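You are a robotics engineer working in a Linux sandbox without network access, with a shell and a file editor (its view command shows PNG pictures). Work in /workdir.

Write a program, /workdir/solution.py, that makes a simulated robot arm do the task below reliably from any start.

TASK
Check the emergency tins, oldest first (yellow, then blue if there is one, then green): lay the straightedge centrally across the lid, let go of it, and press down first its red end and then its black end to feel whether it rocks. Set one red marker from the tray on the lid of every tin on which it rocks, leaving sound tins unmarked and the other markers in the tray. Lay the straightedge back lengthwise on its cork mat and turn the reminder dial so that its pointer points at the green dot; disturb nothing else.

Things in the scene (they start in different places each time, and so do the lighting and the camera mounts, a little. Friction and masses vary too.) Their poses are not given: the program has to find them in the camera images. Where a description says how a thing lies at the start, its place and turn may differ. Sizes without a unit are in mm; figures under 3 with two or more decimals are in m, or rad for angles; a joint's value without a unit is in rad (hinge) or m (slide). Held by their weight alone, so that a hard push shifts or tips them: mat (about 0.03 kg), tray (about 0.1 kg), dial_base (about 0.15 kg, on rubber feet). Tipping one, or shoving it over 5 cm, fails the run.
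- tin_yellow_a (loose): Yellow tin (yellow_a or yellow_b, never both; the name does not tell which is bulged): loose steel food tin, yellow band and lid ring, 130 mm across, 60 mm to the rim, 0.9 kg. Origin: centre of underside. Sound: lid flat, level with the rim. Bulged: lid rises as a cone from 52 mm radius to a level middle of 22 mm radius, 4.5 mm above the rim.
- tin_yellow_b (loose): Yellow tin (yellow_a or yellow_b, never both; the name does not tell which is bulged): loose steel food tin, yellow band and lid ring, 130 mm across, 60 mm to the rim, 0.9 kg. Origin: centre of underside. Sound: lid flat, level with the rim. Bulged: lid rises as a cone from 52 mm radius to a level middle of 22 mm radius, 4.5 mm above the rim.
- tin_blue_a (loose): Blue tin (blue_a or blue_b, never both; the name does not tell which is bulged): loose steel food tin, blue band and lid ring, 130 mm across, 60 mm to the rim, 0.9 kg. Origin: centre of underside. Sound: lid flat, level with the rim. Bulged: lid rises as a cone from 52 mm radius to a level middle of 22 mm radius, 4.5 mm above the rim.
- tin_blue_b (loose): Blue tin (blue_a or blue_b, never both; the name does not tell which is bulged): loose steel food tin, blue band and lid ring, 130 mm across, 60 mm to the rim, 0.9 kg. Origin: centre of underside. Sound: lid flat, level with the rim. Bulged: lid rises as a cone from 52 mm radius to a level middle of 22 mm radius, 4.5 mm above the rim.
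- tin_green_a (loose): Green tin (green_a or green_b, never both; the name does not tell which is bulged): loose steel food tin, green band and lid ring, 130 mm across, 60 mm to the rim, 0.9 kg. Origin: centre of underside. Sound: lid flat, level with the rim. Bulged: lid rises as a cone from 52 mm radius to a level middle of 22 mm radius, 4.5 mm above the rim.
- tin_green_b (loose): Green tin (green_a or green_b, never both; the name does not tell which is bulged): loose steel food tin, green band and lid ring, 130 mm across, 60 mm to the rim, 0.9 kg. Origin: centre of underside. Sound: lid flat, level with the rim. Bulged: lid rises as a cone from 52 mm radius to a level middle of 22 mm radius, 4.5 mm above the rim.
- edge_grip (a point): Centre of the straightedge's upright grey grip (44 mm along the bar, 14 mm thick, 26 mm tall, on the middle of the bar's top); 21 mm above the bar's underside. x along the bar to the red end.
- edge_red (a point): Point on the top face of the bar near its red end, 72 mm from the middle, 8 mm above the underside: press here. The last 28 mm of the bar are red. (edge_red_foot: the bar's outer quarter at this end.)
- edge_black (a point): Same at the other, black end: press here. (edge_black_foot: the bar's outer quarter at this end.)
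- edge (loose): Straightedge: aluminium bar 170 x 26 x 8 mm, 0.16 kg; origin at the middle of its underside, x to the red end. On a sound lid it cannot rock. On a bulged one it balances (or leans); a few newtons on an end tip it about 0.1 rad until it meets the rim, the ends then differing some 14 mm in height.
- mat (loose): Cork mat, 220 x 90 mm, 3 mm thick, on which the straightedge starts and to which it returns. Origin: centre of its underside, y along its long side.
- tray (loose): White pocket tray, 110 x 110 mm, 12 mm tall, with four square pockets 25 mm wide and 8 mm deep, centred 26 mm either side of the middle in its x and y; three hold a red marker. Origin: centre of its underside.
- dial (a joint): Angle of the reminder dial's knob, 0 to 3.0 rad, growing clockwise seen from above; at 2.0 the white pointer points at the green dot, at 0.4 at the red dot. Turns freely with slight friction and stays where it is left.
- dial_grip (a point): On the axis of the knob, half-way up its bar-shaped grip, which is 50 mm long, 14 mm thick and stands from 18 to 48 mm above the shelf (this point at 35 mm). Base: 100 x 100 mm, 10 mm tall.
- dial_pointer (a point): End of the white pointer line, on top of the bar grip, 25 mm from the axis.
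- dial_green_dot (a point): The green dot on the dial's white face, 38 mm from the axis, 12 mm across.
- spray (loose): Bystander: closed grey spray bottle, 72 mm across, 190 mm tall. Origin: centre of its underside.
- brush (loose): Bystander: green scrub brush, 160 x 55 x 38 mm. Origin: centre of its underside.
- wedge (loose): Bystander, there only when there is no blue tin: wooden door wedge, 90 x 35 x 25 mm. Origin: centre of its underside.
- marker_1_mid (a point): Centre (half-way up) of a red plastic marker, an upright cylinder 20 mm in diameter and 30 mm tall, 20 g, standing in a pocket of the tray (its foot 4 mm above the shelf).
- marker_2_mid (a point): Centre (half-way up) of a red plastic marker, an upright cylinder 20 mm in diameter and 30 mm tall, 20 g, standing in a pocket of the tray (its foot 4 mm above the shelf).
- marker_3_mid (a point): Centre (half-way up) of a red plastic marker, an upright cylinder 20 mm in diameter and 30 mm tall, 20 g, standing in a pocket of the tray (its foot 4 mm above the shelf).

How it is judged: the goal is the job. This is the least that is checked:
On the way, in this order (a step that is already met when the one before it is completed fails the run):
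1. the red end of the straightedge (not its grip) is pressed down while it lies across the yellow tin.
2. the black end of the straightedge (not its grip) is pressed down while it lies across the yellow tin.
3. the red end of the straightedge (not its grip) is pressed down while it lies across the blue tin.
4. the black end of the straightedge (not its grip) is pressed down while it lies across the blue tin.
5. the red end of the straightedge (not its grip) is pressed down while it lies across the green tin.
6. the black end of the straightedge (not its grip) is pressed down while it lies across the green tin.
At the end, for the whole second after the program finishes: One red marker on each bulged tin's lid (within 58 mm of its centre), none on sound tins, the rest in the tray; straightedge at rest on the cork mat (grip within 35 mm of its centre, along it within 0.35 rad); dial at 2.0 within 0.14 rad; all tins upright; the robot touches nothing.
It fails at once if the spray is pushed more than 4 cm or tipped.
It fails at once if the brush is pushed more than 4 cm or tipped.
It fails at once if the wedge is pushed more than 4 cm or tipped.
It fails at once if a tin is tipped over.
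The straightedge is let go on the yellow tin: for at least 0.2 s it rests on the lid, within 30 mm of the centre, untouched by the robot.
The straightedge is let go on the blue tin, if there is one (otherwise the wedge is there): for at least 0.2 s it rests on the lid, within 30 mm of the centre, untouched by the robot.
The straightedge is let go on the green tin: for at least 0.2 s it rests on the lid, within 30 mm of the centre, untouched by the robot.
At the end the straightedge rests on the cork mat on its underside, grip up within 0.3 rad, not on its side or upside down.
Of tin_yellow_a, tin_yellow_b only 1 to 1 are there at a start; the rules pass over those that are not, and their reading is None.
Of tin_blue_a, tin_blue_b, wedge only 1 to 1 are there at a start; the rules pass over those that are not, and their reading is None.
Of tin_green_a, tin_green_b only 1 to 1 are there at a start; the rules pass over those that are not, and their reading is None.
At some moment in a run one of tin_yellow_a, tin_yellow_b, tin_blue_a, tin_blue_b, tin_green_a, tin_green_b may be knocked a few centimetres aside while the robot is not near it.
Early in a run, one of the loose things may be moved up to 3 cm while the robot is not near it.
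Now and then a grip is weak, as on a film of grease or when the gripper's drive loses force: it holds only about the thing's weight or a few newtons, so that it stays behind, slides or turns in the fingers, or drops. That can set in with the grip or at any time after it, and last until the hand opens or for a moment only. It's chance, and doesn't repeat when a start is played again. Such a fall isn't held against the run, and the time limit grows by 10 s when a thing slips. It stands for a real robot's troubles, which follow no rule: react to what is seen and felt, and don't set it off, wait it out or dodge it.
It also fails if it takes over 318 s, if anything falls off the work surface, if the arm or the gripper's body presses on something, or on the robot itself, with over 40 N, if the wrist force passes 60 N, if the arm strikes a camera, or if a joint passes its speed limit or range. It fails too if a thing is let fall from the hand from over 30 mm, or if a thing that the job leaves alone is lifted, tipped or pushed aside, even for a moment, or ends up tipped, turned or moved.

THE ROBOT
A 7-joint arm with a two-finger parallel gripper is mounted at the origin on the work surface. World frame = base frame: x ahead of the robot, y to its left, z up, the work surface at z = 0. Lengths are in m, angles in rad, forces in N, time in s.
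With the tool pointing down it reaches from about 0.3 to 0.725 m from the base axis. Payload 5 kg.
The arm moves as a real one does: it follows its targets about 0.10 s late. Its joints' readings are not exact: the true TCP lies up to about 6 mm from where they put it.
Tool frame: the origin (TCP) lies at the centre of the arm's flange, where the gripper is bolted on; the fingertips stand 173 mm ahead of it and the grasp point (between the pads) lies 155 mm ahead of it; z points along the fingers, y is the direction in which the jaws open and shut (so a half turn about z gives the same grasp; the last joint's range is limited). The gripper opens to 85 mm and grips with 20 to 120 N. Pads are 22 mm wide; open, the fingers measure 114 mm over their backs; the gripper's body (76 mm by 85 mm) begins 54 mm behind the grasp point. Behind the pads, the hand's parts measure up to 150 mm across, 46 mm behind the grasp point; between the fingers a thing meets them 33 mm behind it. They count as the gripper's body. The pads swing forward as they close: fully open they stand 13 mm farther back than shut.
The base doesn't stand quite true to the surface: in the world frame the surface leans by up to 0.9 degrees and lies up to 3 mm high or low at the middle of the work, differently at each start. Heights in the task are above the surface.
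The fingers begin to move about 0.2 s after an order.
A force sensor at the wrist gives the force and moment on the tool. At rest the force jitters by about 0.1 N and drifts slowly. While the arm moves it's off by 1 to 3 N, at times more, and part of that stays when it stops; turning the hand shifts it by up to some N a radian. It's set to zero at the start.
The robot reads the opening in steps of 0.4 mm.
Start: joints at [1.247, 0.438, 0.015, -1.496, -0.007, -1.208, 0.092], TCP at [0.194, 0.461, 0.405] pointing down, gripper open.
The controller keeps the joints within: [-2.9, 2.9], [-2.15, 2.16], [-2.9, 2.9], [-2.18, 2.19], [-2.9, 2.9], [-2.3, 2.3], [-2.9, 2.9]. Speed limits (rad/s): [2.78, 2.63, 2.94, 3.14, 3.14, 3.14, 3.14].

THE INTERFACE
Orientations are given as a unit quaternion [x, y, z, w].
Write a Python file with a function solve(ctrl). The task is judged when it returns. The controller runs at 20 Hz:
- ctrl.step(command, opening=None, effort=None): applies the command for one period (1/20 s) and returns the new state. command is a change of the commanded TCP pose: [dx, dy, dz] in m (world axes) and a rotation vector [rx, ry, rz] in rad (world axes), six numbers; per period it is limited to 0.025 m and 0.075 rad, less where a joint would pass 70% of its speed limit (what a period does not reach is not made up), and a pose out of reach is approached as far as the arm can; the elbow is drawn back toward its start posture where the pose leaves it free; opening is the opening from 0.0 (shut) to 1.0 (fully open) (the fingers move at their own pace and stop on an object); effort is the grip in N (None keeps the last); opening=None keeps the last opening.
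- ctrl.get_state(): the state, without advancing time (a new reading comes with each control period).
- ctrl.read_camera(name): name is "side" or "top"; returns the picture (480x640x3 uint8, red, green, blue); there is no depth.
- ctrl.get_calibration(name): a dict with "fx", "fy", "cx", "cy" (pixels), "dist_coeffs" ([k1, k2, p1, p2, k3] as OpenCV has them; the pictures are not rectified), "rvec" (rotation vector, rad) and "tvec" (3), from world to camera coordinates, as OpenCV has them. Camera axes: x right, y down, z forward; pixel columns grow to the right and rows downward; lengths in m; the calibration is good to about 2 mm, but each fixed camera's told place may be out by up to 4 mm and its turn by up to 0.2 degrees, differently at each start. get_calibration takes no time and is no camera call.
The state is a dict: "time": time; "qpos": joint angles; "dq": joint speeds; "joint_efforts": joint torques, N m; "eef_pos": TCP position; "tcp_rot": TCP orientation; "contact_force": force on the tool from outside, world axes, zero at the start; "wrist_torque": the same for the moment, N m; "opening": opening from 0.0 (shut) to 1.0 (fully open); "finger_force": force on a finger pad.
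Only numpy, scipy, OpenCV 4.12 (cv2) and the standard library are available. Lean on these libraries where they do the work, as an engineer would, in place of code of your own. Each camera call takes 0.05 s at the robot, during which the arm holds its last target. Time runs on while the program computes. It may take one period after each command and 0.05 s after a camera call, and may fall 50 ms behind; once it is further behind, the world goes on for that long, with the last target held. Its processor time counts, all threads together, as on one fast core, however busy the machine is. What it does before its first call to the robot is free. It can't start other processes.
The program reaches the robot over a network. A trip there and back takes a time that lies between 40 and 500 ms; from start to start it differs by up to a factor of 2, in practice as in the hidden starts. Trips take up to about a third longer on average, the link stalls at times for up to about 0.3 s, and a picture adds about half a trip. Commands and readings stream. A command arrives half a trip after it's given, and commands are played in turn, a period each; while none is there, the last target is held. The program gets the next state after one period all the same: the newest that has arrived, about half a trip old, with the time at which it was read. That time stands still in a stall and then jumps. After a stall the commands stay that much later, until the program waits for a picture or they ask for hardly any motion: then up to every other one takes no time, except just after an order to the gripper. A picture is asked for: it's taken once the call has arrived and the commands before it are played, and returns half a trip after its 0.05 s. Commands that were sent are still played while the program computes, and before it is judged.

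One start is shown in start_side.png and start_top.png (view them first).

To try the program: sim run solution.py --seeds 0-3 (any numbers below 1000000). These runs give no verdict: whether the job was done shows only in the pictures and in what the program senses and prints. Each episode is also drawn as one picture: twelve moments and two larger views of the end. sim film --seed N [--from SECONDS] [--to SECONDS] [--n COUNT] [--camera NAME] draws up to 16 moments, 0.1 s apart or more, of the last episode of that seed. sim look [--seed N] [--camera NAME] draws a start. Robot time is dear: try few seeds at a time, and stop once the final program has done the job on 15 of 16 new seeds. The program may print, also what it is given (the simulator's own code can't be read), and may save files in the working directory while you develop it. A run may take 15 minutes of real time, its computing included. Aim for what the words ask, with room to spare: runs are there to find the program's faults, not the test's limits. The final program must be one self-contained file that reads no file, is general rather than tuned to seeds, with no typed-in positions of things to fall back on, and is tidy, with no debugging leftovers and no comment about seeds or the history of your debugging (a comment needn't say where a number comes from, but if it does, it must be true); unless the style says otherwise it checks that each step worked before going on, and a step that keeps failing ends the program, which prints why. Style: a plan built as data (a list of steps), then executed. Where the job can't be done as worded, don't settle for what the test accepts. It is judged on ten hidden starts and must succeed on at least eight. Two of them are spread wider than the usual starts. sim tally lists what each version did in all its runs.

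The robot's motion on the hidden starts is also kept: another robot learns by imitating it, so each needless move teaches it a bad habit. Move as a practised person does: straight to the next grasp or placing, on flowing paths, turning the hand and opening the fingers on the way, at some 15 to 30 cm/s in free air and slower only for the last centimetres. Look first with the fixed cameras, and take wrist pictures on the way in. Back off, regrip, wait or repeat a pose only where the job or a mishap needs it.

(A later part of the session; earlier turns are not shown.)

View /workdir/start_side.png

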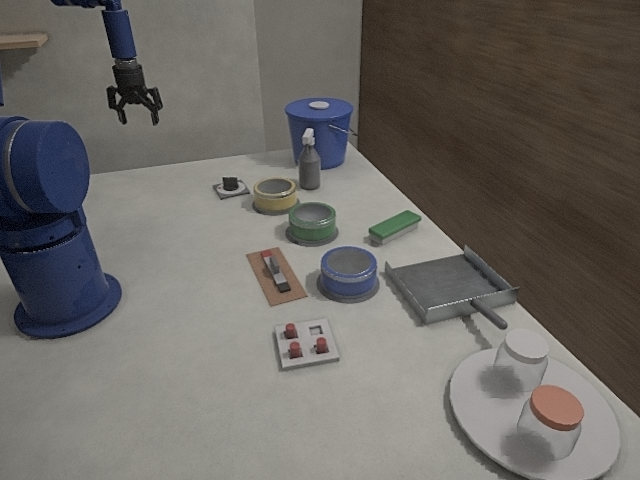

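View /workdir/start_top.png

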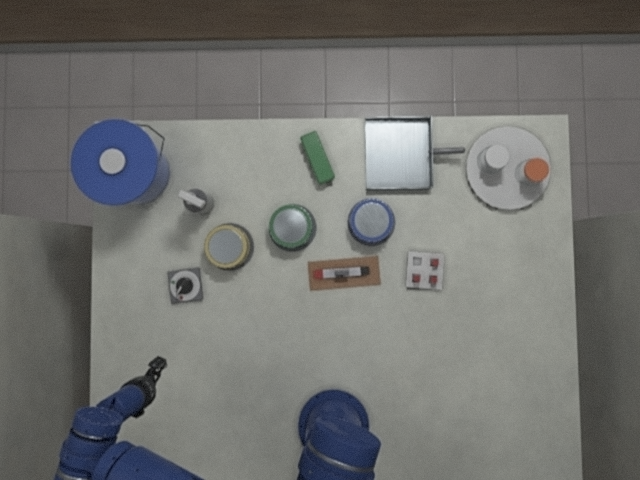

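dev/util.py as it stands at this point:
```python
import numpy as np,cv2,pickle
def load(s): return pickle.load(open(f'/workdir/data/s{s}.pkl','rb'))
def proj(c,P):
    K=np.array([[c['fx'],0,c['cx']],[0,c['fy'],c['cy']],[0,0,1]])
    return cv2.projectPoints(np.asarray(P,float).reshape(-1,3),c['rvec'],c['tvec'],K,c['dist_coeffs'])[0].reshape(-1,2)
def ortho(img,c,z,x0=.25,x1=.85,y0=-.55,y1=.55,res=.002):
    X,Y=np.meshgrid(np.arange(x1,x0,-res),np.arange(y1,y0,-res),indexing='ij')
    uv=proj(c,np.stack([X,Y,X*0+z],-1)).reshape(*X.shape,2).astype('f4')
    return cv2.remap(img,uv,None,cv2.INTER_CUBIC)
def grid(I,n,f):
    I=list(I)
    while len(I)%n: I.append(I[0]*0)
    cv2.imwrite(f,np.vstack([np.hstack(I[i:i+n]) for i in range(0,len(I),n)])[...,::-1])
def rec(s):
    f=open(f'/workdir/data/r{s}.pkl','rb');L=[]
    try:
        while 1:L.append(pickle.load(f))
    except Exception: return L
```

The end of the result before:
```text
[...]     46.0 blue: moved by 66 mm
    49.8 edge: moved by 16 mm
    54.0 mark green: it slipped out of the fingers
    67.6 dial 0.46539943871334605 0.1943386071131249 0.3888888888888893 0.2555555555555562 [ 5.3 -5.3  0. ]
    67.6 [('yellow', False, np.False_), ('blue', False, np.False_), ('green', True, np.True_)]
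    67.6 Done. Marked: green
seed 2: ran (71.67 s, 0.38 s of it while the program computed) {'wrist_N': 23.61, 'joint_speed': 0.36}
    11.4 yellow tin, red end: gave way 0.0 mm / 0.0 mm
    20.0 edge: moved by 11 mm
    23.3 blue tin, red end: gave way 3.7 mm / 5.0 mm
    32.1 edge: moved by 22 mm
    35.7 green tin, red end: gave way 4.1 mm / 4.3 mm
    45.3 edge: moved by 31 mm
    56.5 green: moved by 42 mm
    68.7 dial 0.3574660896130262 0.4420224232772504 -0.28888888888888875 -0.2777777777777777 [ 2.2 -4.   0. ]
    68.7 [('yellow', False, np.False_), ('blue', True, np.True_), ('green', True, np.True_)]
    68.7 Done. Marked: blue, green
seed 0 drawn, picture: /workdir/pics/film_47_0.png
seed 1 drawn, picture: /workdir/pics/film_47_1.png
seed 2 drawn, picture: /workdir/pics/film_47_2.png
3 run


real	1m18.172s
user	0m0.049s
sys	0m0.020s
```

View /workdir/pics/film_47_1.png

```bash
cd /workdir/dev; cat > tr.py <<'E'
import sys
from util import *
from scipy.spatial.transform import Rotation as Ro
np.set_printoptions(precision=1,suppress=True,linewidth=200)
L=rec(sys.argv[1]);a,b=map(float,sys.argv[2:4]);k=int(sys.argv[4]) if len(sys.argv)>4 else 1;p=None;i=0
for e in L:
    if e[0]=='step':
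        s=e[3];p=(s['eef_pos'] if p is None else p)+e[1][:3];i+=1
        x=Ro.from_quat(s['tcp_rot']).apply([1,0,0])
        if a<=s['time']<=b and(i%k==0 or e[2] is not None): print('%.2f'%s['time'],'%.1f'%(p[2]*1e3-173),s['eef_pos']*1e3-[0,0,173],'%.2f'%np.arctan2(x[1],x[0]),s['contact_force'],'%.2f %.1f %.2f'%(s['wrist_torque'][2],s['opening']*85,s['finger_force']),'' if e[2] is None else 'ORD%.1f'%e[2])
    elif e[0]=='pic' and a<=e[3]<=b: print('pic',e[1])
    elif e[0]=='msg' and a<=e[1]<=b: print(e[2])
E
cat > sh.py <<'E'
import sys
from util import *
I=[]
for arg in sys.argv[1:]:
  sd,a,b=arg.split(',');L=rec(sd);cal=L[0][1];p=None
  for e in L:
    if e[0]=='step':p=e[3]['eef_pos']*[1,1,0]+[0,0,.06]
    if e[0]=='pic' and p is not None and float(a)<=e[3]<=float(b):
        u=np.round(proj(cal[e[1]],p)[0]);im=cv2.resize(cv2.getRectSubPix(e[2],(131,131),tuple(u)),(393,393),interpolation=2)
        cv2.putText(im,'%s %.1f'%(sd,e[3]),(5,18),0,.6,(255,255,0),2);I.append(im)
grid(I,5,'/workdir/dev/m.png')
E
(python3 tr.py 1 14 20.2 2;echo; python3 tr.py 1 52.6 54.2;echo; python3 tr.py 0 38 40.3; echo; python3 tr.py 0 63.5 66.8 3)|tr -s ' '; python3 - <<'E'
from util import *
for s in range(3):
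    L=rec(s);print(s,[(round(e[3]['time'],2),round(float(e[3]['contact_force'][2]))) for e in L if e[0]=='step' and np.linalg.norm(e[3]['contact_force'])>22])
    print([(round(e[1]),np.round(e[2]*1e3,1).tolist()) for e in L if e[0]=='upd' and e[1]>0])
E
python3 sh.py 0,20,21 0,46,47 0,63,70 1,15,22 1,66,68 2,68,69
```

View /workdir/dev/m.png

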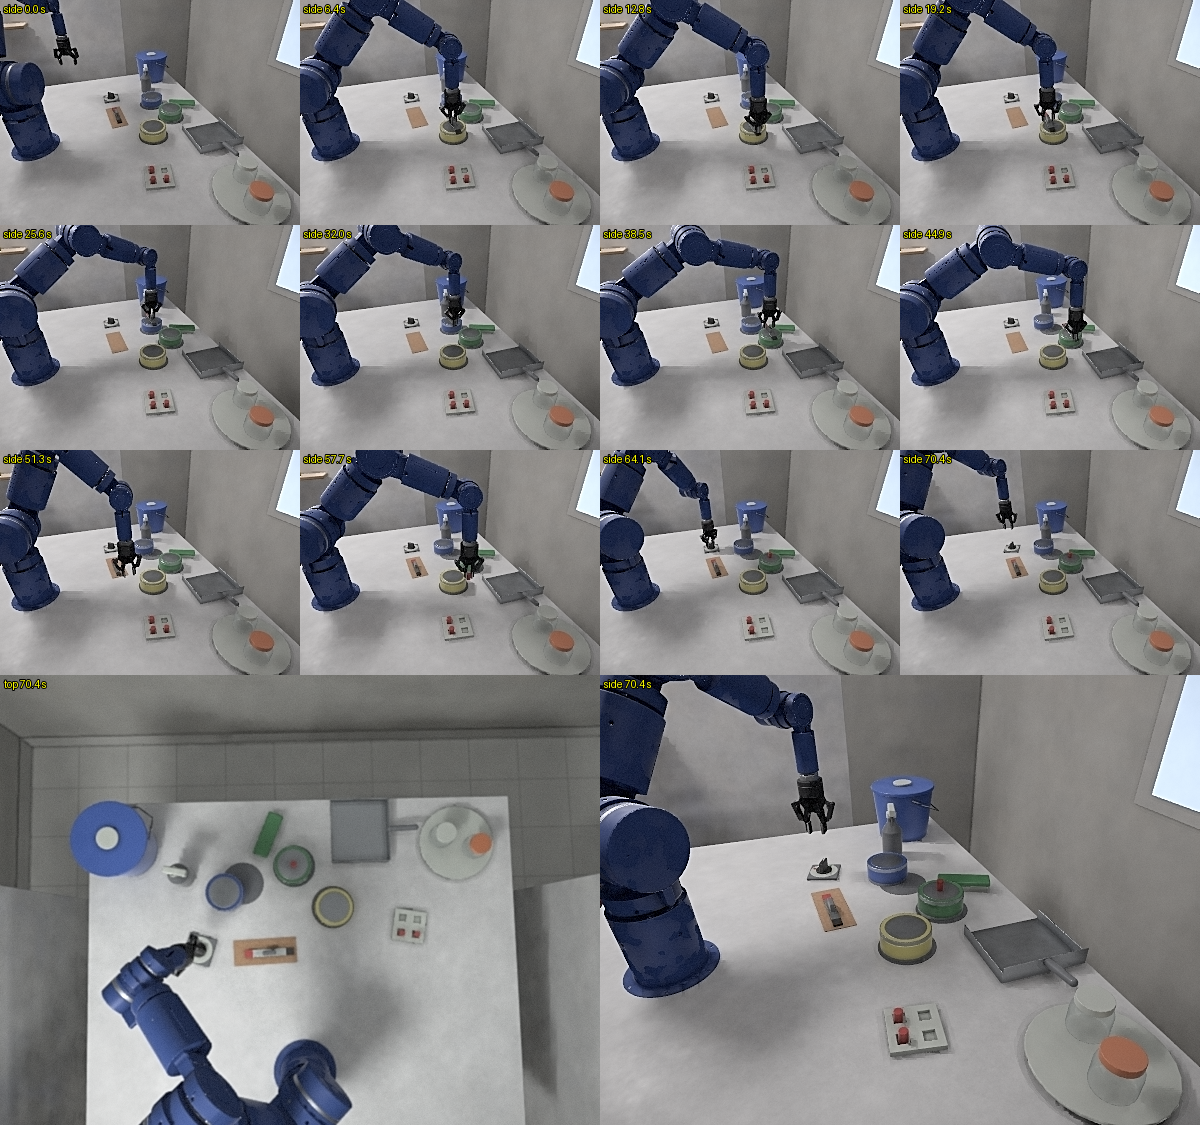

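```text
14.09 83.0 [ 565.2 -173.8 78.3] 1.60 [ 0.8 -0.3 0.4] -0.01 37.9 0.00 
14.19 82.4 [ 564.8 -162. 80.6] 1.60 [ 2.1 -1.3 2.5] -0.03 37.9 0.00 
14.29 81.9 [ 564.3 -146.6 81.6] 1.61 [-0.4 1. 0.9] -0.00 37.9 0.00 
14.39 81.4 [ 564.6 -132.5 81.8] 1.61 [0.1 0.1 1. ] 0.01 37.9 0.00 
14.49 81.1 [ 563.8 -120. 81.8] 1.61 [ 0. 1.2 -0.5] 0.02 37.9 0.19 
14.59 81.0 [ 563.4 -110.2 81.7] 1.61 [ 0. 0.9 -0.2] -0.00 37.9 0.16 
14.64 81.0 [ 563.5 -107.3 81.7] 1.61 [0.2 0.9 0.8] 0.02 37.9 0.15 ORD0.0
pic side
pic top
14.96 81.0 [ 563.8 -105.8 81.6] 1.60 [ 0.1 0.2 -0.1] 0.00 23.6 0.09 
15.06 81.0 [ 563.7 -106.3 81.7] 1.60 [0.3 0.4 0. ] -0.00 8.5 0.00 
15.16 81.0 [ 563.6 -106.6 81.8] 1.60 [ 0.1 -0. 0.2] -0.00 0.0 0.00 
15.26 81.0 [ 563.5 -106.9 81.8] 1.60 [ 0.2 0.4 -0.2] -0.01 0.0 0.00 
15.36 81.0 [ 563.4 -107.5 81.8] 1.60 [ 0.3 -0.1 -0.1] -0.00 0.0 0.00 
lay_edge blue: the fingers closed to 0 mm, not 14 mm
15.46 81.4 [ 563.3 -107.9 81.8] 1.60 [0.2 0.1 0.1] -0.01 0.0 0.00 ORD0.4
15.56 87.5 [ 563.3 -108. 81.8] 1.60 [ 0.2 0.1 -0. ] -0.01 0.0 0.00 
15.66 105.4 [ 563.4 -108.2 82.7] 1.60 [ 0.5 0.8 -1.2] 0.00 0.0 0.00 
15.76 123.1 [ 559.9 -109.4 90.8] 1.60 [-0.6 1.9 -3.1] 0.00 12.2 0.00 
15.86 126.1 [ 559.4 -113.5 110.2] 1.60 [-0.9 -0.1 0.4] 0.01 26.9 0.00 
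15.96 122.6 [ 560. -117.7 126.2] 1.59 [ 0.4 -0.4 2.3] -0.01 37.9 0.00 
16.06 121.8 [ 560. -119.3 128.7] 1.59 [-0. -0.4 -0.1] -0.00 37.9 0.00 
16.16 121.8 [ 560.1 -118.8 127.8] 1.60 [-0.1 0.6 0.4] -0.01 37.9 0.00 
16.26 121.8 [ 560.5 -117.5 125.4] 1.60 [0.3 0.8 0.1] -0.01 37.9 0.00 
16.36 121.8 [ 560.6 -116.8 123.6] 1.60 [ 0.1 0.4 -0.1] -0.01 37.9 0.00 
pic side
16.59 121.8 [ 560.6 -116.7 122.9] 1.60 [0.2 0.1 0.1] 0.00 37.9 0.00 
pic top
edge: moved by 34 mm
16.77 122.0 [ 560.6 -116.7 122.9] 1.60 [0.2 0.1 0.1] 0.00 37.9 0.00 ORD0.4
16.82 122.9 [ 560.6 -116.7 122.9] 1.60 [0.1 0.1 0.1] -0.02 37.9 0.00 
16.93 127.4 [ 560.5 -116.6 122.8] 1.60 [ 0.9 -0.6 0.7] -0.02 37.9 0.00 
17.02 129.1 [ 557.8 -110.3 120.5] 1.58 [ 1. -0.7 0.4] 0.01 37.9 0.00 
17.12 124.8 [552.6 -95.6 121.2] 1.57 [ 0.1 1. -0.4] 0.01 37.9 0.00 
17.23 121.9 [548.4 -84.6 123. ] 1.55 [ 0.1 1.5 -0.9] -0.02 37.9 0.00 
17.32 121.7 [547. -82.3 122.2] 1.55 [-0.1 0.2 -1.3] -0.00 37.9 0.00 
17.43 121.7 [547. -83.3 122. ] 1.54 [ 0.1 -0.2 -0.4] -0.01 37.9 0.00 
17.52 121.7 [547.2 -83.4 122. ] 1.54 [0.4 0.2 0.1] 0.00 37.9 0.00 
17.62 121.7 [547.3 -83.4 122. ] 1.54 [0.1 0.4 0.1] 0.00 37.9 0.00 
17.73 121.7 [547.3 -83.4 122. ] 1.54 [0.5 1. 0.1] 0.01 37.9 0.00 
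17.82 121.7 [546.7 -84. 121.6] 1.54 [0.3 0.7 0.1] -0.00 37.9 0.00 
17.93 121.7 [546.5 -84.8 121.6] 1.54 [0.4 0.6 0.1] -0.01 37.9 0.00 
pic side
18.16 121.5 [546.3 -85.8 121.7] 1.53 [0.1 0.2 0. ] 0.00 37.9 0.00 
18.26 119.4 [546.3 -85.8 121.7] 1.53 [0.3 0.4 0.1] -0.01 37.9 0.00 
18.36 113.4 [546.7 -85.8 121.5] 1.53 [0.2 0.2 0.3] 0.00 37.9 0.00 
18.46 104.5 [546.8 -85.7 120.2] 1.53 [-0.1 0.1 0.6] 0.00 37.9 0.00 
18.56 95.2 [546.9 -85.6 114.8] 1.53 [-0.2 -0.1 1.1] 0.00 37.9 0.00 
18.66 87.8 [546.6 -85.5 103.8] 1.53 [ 0.3 -0.3 -0.2] -0.01 37.9 0.00 
18.76 83.4 [546.1 -85.3 92.2] 1.53 [0.1 0.6 0.6] -0.01 37.9 0.00 
18.86 81.8 [545.8 -85.5 84.6] 1.53 [0. 0.6 0.2] 0.00 37.9 0.00 
18.96 81.7 [545.8 -86.4 81.9] 1.53 [ 0.3 -0.1 -0.3] -0.01 37.9 0.00 
19.01 81.7 [545.9 -86.6 81.9] 1.53 [ 0.2 -0.1 0.2] -0.01 37.9 0.00 ORD0.0
pic side
pic top
19.32 81.7 [546.1 -86.7 81.9] 1.53 [ 0.3 -0.1 -0.1] -0.00 23.6 0.00 
19.43 81.7 [546.2 -86.8 82. ] 1.53 [ 2.6 0.2 19.3] -0.02 12.9 46.61 
19.52 83.6 [546.2 -86.8 82. ] 1.53 [ 2.3 -0.2 14.9] -0.03 12.9 45.98 
19.62 92.5 [546.1 -86.7 81.9] 1.53 [-0.1 -0.2 0.8] 0.01 12.9 44.37 
19.73 103.0 [545.3 -86.7 82.7] 1.53 [ 0.9 0. -1.7] 0.00 13.6 10.79 
19.82 106.8 [544.4 -85.2 91.3] 1.52 [ 0.4 -1.7 -0.9] -0.01 13.6 7.71 
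19.93 107.2 [552.1 -74.2 104.7] 1.52 [-0.2 -2.1 0.1] -0.01 7.4 0.00 
lay_edge blue: it slipped out of the fingers
20.02 107.4 [562.4 -50.8 112.2] 1.52 [-0.7 -0.2 -0.8] 0.00 0.0 0.00 ORD0.4
20.12 110.1 [571.9 -24.6 114.8] 1.53 [-0.1 3.1 1.3] -0.00 0.0 0.00 

52.62 22.6 [ 475.8 -352.3 24.5] 1.62 [-0.2 -0.4 -0.1] 0.01 37.9 0.00 
52.67 22.6 [ 476.1 -352.2 24.2] 1.62 [0. 0.1 0.4] -0.00 37.9 0.00 
52.73 22.6 [ 476.4 -352.2 24.1] 1.62 [-0.2 0.4 0.2] -0.00 37.9 0.00 
52.77 22.6 [ 476.5 -352.2 24.1] 1.62 [ 0.2 0.4 -0. ] 0.02 37.9 0.00 
52.83 22.6 [ 476.4 -352.4 23.9] 1.62 [0.2 0.5 0.1] -0.01 37.9 0.00 
52.88 22.6 [ 476.1 -352.7 23.8] 1.62 [-0.1 0.8 0.3] 0.01 37.9 0.00 
52.92 22.6 [ 475.9 -352.9 23.7] 1.61 [0.1 0.5 0.4] 0.01 37.9 0.00 
pic side
53.12 22.6 [ 475.4 -353.4 23.5] 1.61 [0.1 0.4 0.1] 0.01 37.9 0.00 
53.17 22.6 [ 475.4 -353.4 23.5] 1.61 [0.2 0.3 0.2] 0.00 37.9 0.00 ORD0.0
pic side
pic top
53.55 22.6 [ 475.5 -353.4 23.4] 1.61 [-0.2 0.9 13.8] -0.00 18.0 43.70 
53.60 23.0 [ 475.5 -353.4 23.4] 1.61 [-0.3 0.9 12.2] 0.00 18.0 43.61 
53.65 24.6 [ 475.5 -353.4 23.4] 1.61 [-0.3 0.9 12.4] 0.00 18.0 43.62 
53.70 28.3 [ 475.4 -353.3 23.3] 1.61 [-0.2 1. -0.8] 0.00 18.0 44.66 
53.75 34.6 [ 475.4 -353.3 23.3] 1.61 [-0.4 0.8 -0.3] 0.01 18.4 36.46 
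53.80 43.0 [ 475.5 -353.3 23.3] 1.61 [-0.1 0.3 -0.2] 0.00 19.5 5.40 
53.85 52.4 [ 475. -353. 24.] 1.61 [ 1.5 -0.8 -1.7] 0.01 19.9 1.84 
53.90 61.4 [ 473.6 -351.9 27.1] 1.61 [-0.2 -0.4 -2. ] 0.00 19.9 1.52 
53.95 69.0 [ 472.4 -351. 33.5] 1.61 [ 0.3 0.3 -1.4] -0.02 19.9 0.96 
54.00 74.8 [ 472.7 -350.8 42.9] 1.61 [ 0.8 0.8 -0. ] -0.00 19.1 0.00 
54.05 79.0 [ 473.5 -351. 53.4] 1.61 [-1.2 0.1 -0.3] 0.00 12.2 0.00 
mark green: it slipped out of the fingers
54.10 79.4 [ 475.2 -349.7 63.3] 1.60 [-1.6 -3.8 -0.7] -0.00 4.1 0.00 ORD0.4
54.15 81.0 [ 478.7 -345.6 71.6] 1.60 [-0.3 -1.9 0.4] -0.01 0.0 0.00 
54.20 84.8 [ 483.3 -339.7 77.6] 1.61 [0.4 1.4 1.4] 0.01 0.0 0.00 

38.04 113.6 [668.7 71.4 122.8] 1.51 [-1.1 -0. 0.4] -0.00 0.0 0.00 
38.09 109.2 [668.2 60.4 121.9] 1.51 [-0.2 -0.8 2.7] 0.00 0.0 0.00 
38.14 104.5 [668. 50.8 120.1] 1.51 [-1.3 0.7 1.2] -0.01 0.0 0.00 
38.19 100.0 [667.7 43.1 117.3] 1.51 [-0.5 -0.7 0.9] 0.01 0.0 0.00 
38.24 96.1 [667.5 37.2 114.5] 1.51 [-1. -1.5 0.8] -0.01 0.0 0.00 
38.29 92.9 [667.2 33. 111.6] 1.51 [-1.3 0.5 -0.1] -0.00 0.0 0.00 
38.34 90.5 [667. 30.1 107.9] 1.51 [-0.3 -0.8 1.3] -0.00 0.0 0.00 
38.39 88.8 [666.7 28.4 103.4] 1.51 [-0.3 -1.1 0.8] -0.02 0.0 0.00 
38.44 87.8 [666.5 27.6 98.7] 1.51 [ 0.3 -0.9 0.7] 0.02 0.0 0.00 
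38.49 87.3 [666.3 27.5 94.3] 1.51 [-0.5 0.2 0.4] 0.00 0.0 0.00 
38.54 87.2 [666.2 27.5 90.9] 1.52 [-0.5 -0.2 -0.1] 0.00 0.0 0.00 
38.59 87.2 [666.1 27.5 88.6] 1.52 [-0.8 -0. -0.8] -0.00 0.0 0.00 
38.64 86.8 [666.1 27.5 87.5] 1.52 [-0.7 0.5 -0.6] 0.00 0.0 0.00 
38.69 86.4 [666.2 27.4 87.4] 1.52 [-0.3 0.2 -0.4] -0.01 0.0 0.00 
38.74 86.0 [666.3 27.3 87.4] 1.52 [-0.4 0.4 -0.2] 0.01 0.0 0.00 
38.79 85.6 [666.4 27.2 87.4] 1.52 [-0.1 -0. 0. ] 0.00 0.0 0.00 
38.84 85.4 [666.6 27.2 87.4] 1.51 [-0.2 0.1 0.1] -0.00 0.0 0.00 
38.89 85.4 [666.5 27.1 87.2] 1.51 [-0.3 -0.1 0.1] -0.01 0.0 0.00 
38.94 85.2 [666.4 27.1 86.9] 1.51 [ 0. 0.4 -0.3] 0.00 0.0 0.00 
38.99 84.9 [666.3 27. 86.8] 1.51 [-0.3 0.5 -0.1] -0.01 0.0 0.00 
39.04 84.8 [666.3 27. 86.7] 1.51 [-0.3 0.5 -0.2] -0.00 0.0 0.00 
39.09 84.7 [666.3 27. 86.7] 1.51 [-0.3 0.7 0.3] 0.01 0.0 0.00 
39.14 84.7 [666.4 27. 86.3] 1.51 [-0.4 0.6 -0.1] -0.01 0.0 0.00 
39.19 84.3 [666.3 27. 85.8] 1.51 [-0.7 0.6 -0.3] 0.01 0.0 0.00 
39.24 83.9 [666.3 26.9 85.4] 1.51 [-0.8 0.5 -0.2] -0.00 0.0 0.00 
39.29 83.5 [666.4 26.9 85.1] 1.51 [-0.5 0.1 -0.1] -0.01 0.0 0.00 
39.34 83.1 [666.4 26.9 84.8] 1.51 [-0.3 0.5 0.3] -0.00 0.0 0.00 
39.39 82.8 [666.4 26.9 84.4] 1.51 [-0.3 0.3 0.3] -0.02 0.0 0.00 
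39.44 82.4 [666.2 26.8 83.9] 1.51 [-0.6 0.1 0.4] 0.01 0.0 0.00 
39.49 82.0 [666.1 26.8 83.5] 1.51 [-0.6 0.1 -0.1] -0.00 0.0 0.00 
39.54 81.6 [666.1 26.8 83.2] 1.51 [-0.4 0.1 -0.1] -0.00 0.0 0.00 
39.59 81.2 [666.2 26.7 82.9] 1.51 [-0.2 0.3 0.2] -0.00 0.0 0.00 
39.64 80.9 [666.2 26.7 82.5] 1.51 [0. 0.7 0.2] -0.00 0.0 0.00 
39.69 80.5 [666.3 26.7 82.2] 1.51 [-0. 0.3 0.2] -0.00 0.0 0.00 
39.74 80.2 [666.3 26.7 81.8] 1.51 [-0.3 0.1 0.1] -0.00 0.0 0.00 
39.79 79.8 [666.2 26.6 81.4] 1.51 [-0.7 0.1 0.2] -0.01 0.0 0.00 
39.84 79.4 [666.3 26.6 81. ] 1.51 [-0.4 0.3 0.2] 0.01 0.0 0.00 
39.89 79.0 [666.3 26.6 80.7] 1.51 [-0.2 0.1 0.3] -0.01 0.0 0.00 
39.94 78.7 [666.2 26.7 80.3] 1.51 [-0. 0.4 -0.1] -0.00 0.0 0.00 
39.99 78.3 [666.2 26.7 79.9] 1.51 [-0.1 0.4 -0.1] -0.01 0.0 0.00 
40.04 77.9 [666.2 26.7 79.5] 1.51 [-0.5 0.4 -0.2] -0.00 0.0 0.00 
40.09 77.5 [666.2 26.7 79.1] 1.51 [-0.5 0.2 -0.3] 0.01 0.0 0.00 
40.14 77.1 [666.2 26.6 78.8] 1.51 [-0.4 0.1 -0.1] 0.00 0.0 0.00 
40.19 76.8 [666.2 26.6 78.4] 1.51 [-0.1 0.2 0.1] 0.00 0.0 0.00 
40.24 76.4 [666.2 26.6 78. ] 1.51 [-0.5 0. 0.2] 0.01 0.0 0.00 
40.29 76.0 [666.2 26.6 77.6] 1.51 [-0.4 0.4 -0.1] 0.00 0.0 0.00 

63.62 30.9 [ 400.1 -251.7 30.6] -0.39 [ 0.6 -0.4 -0.7] -0.00 37.9 0.00 
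pic side
63.94 30.9 [ 398.8 -253.2 29. ] -0.39 [ 0.3 -0.4 0.3] -0.01 37.9 0.00 
63.99 30.9 [ 399. -253.3 29.6] -0.39 [ 0.2 -0.4 0. ] -0.00 37.9 0.00 ORD0.0
pic side
pic top
yellow: moved by 83 mm
64.41 30.9 [ 399.3 -253.6 31.4] -0.39 [ 0.3 1.6 13.4] -0.04 12.9 47.79 
64.56 30.9 [ 399.4 -253.7 31.5] -0.39 [1.3 0.3 4.6] 0.03 12.9 46.56 
64.71 30.9 [ 399.3 -253.7 31.5] -0.42 [-0.1 -1.7 4.2] 0.03 12.9 46.60 
64.86 30.9 [ 399. -252.6 32.5] -0.56 [ 0.7 -0.3 -1.1] -0.00 12.9 45.78 
65.01 30.9 [ 399.3 -254.4 33.8] -0.74 [-0.4 -0.8 -1.5] 0.00 12.9 45.78 
65.16 30.9 [ 399.1 -254.1 33.1] -0.92 [-0.1 -2.5 -1. ] -0.01 12.9 45.79 
65.31 30.9 [ 399.1 -254. 32.9] -1.10 [ 1.1 -1.8 0. ] -0.01 12.9 45.80 
65.46 30.9 [ 399. -254.1 32.9] -1.28 [ 0.3 -0.4 -2. ] -0.01 12.9 45.81 
65.61 30.9 [ 398.9 -254.1 32.8] -1.46 [-0.6 -2.6 -0.3] -0.01 12.9 45.81 
65.76 30.9 [ 398.8 -254.2 32.8] -1.63 [ 0.5 -1.9 -1.3] -0.02 12.9 45.81 
65.91 30.9 [ 398.4 -254.7 32.6] -1.76 [-0.2 -0.7 -1.2] -0.01 12.9 45.81 
65.96 30.9 [ 398.4 -254.7 32.6] -1.79 [-0.2 -0.7 -1. ] -0.01 12.9 45.81 ORD0.4
66.06 30.9 [ 398.4 -254.8 32.6] -1.81 [ 0.2 -1.4 -1. ] -0.00 12.9 45.81 
66.21 30.9 [ 399.8 -254.2 30.8] -1.81 [-0.9 -1.6 -0.3] -0.00 17.7 0.00 
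pic side
66.49 30.9 [ 399. -253.1 31.4] -1.81 [ 0. -0.9 -0.3] -0.01 37.9 0.00 
66.64 36.6 [ 398.9 -254.2 31.9] -1.81 [-0.1 -1.5 -0. ] -0.02 37.9 0.00 
66.79 60.9 [ 399.7 -254.2 36. ] -1.81 [ 1.4 -2. -1.9] -0.01 37.9 0.00 
0 [(4.97, 22), (7.97, 22), (8.15, 24), (8.2, 25), (8.25, 26), (8.3, 26), (8.35, 28), (45.61, 24), (45.66, 31), (45.84, 27), (45.89, 27), (45.94, 27), (45.99, 26), (46.04, 25), (49.92, 22), (53.38, 25), (53.43, 26), (53.48, 26), (53.53, 26), (53.58, 28)]
[(4, [0.9, 0.4]), (9, [1.3, 0.0]), (11, [7.3]), (15, [2.1]), (21, [2.7, -1.3]), (24, [2.2]), (28, [0.7]), (33, [2.2, -0.0]), (37, [1.8]), (41, [-1.0]), (46, [-0.9, 0.4]), (46, [-1.6]), (49, [0.9, 1.8]), (54, [-0.0, 1.8]), (56, [-0.4, 3.6]), (61, [0.9, 0.9]), (66, [0.0, 3.6])]
1 [(4.41, 46), (4.46, 39), (4.51, 37), (4.56, 35), (4.61, 33), (13.84, 22), (49.05, 43), (49.1, 60), (49.29, 24)]
[(3, [-3.6, 4.0]), (9, [0.9, 0.0]), (10, [8.8]), (14, [1.4]), (17, [1.8, 2.7]), (18, [0.4, 2.2]), (21, [1.3, 0.4]), (27, [1.3, -1.3]), (30, [1.4]), (33, [-0.1]), (38, [0.9, 0.9]), (41, [0.6]), (45, [-1.4]), (50, [-1.8, 0.9]), (50, [2.3]), (53, [-1.3, -0.4]), (56, [-1.3, -1.3]), (61, [0.4, 1.8]), (64, [-2.2, 2.2]), (67, [3.6, 2.2])]
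2 []
[(4, [2.2, 2.7]), (10, [0.0, -0.9]), (11, [7.8]), (15, [0.9]), (20, [0.4, 0.0]), (23, [1.2]), (27, [-0.8]), (32, [0.9, -1.3]), (36, [1.1]), (40, [-0.3]), (45, [-0.9, 0.9]), (45, [0.6]), (48, [-0.9, 1.3]), (53, [0.4, -0.0]), (56, [0.4, 3.1]), (62, [0.4, -0.4]), (65, [-0.4, 0.9]), (68, [0.9, -0.0])]
```

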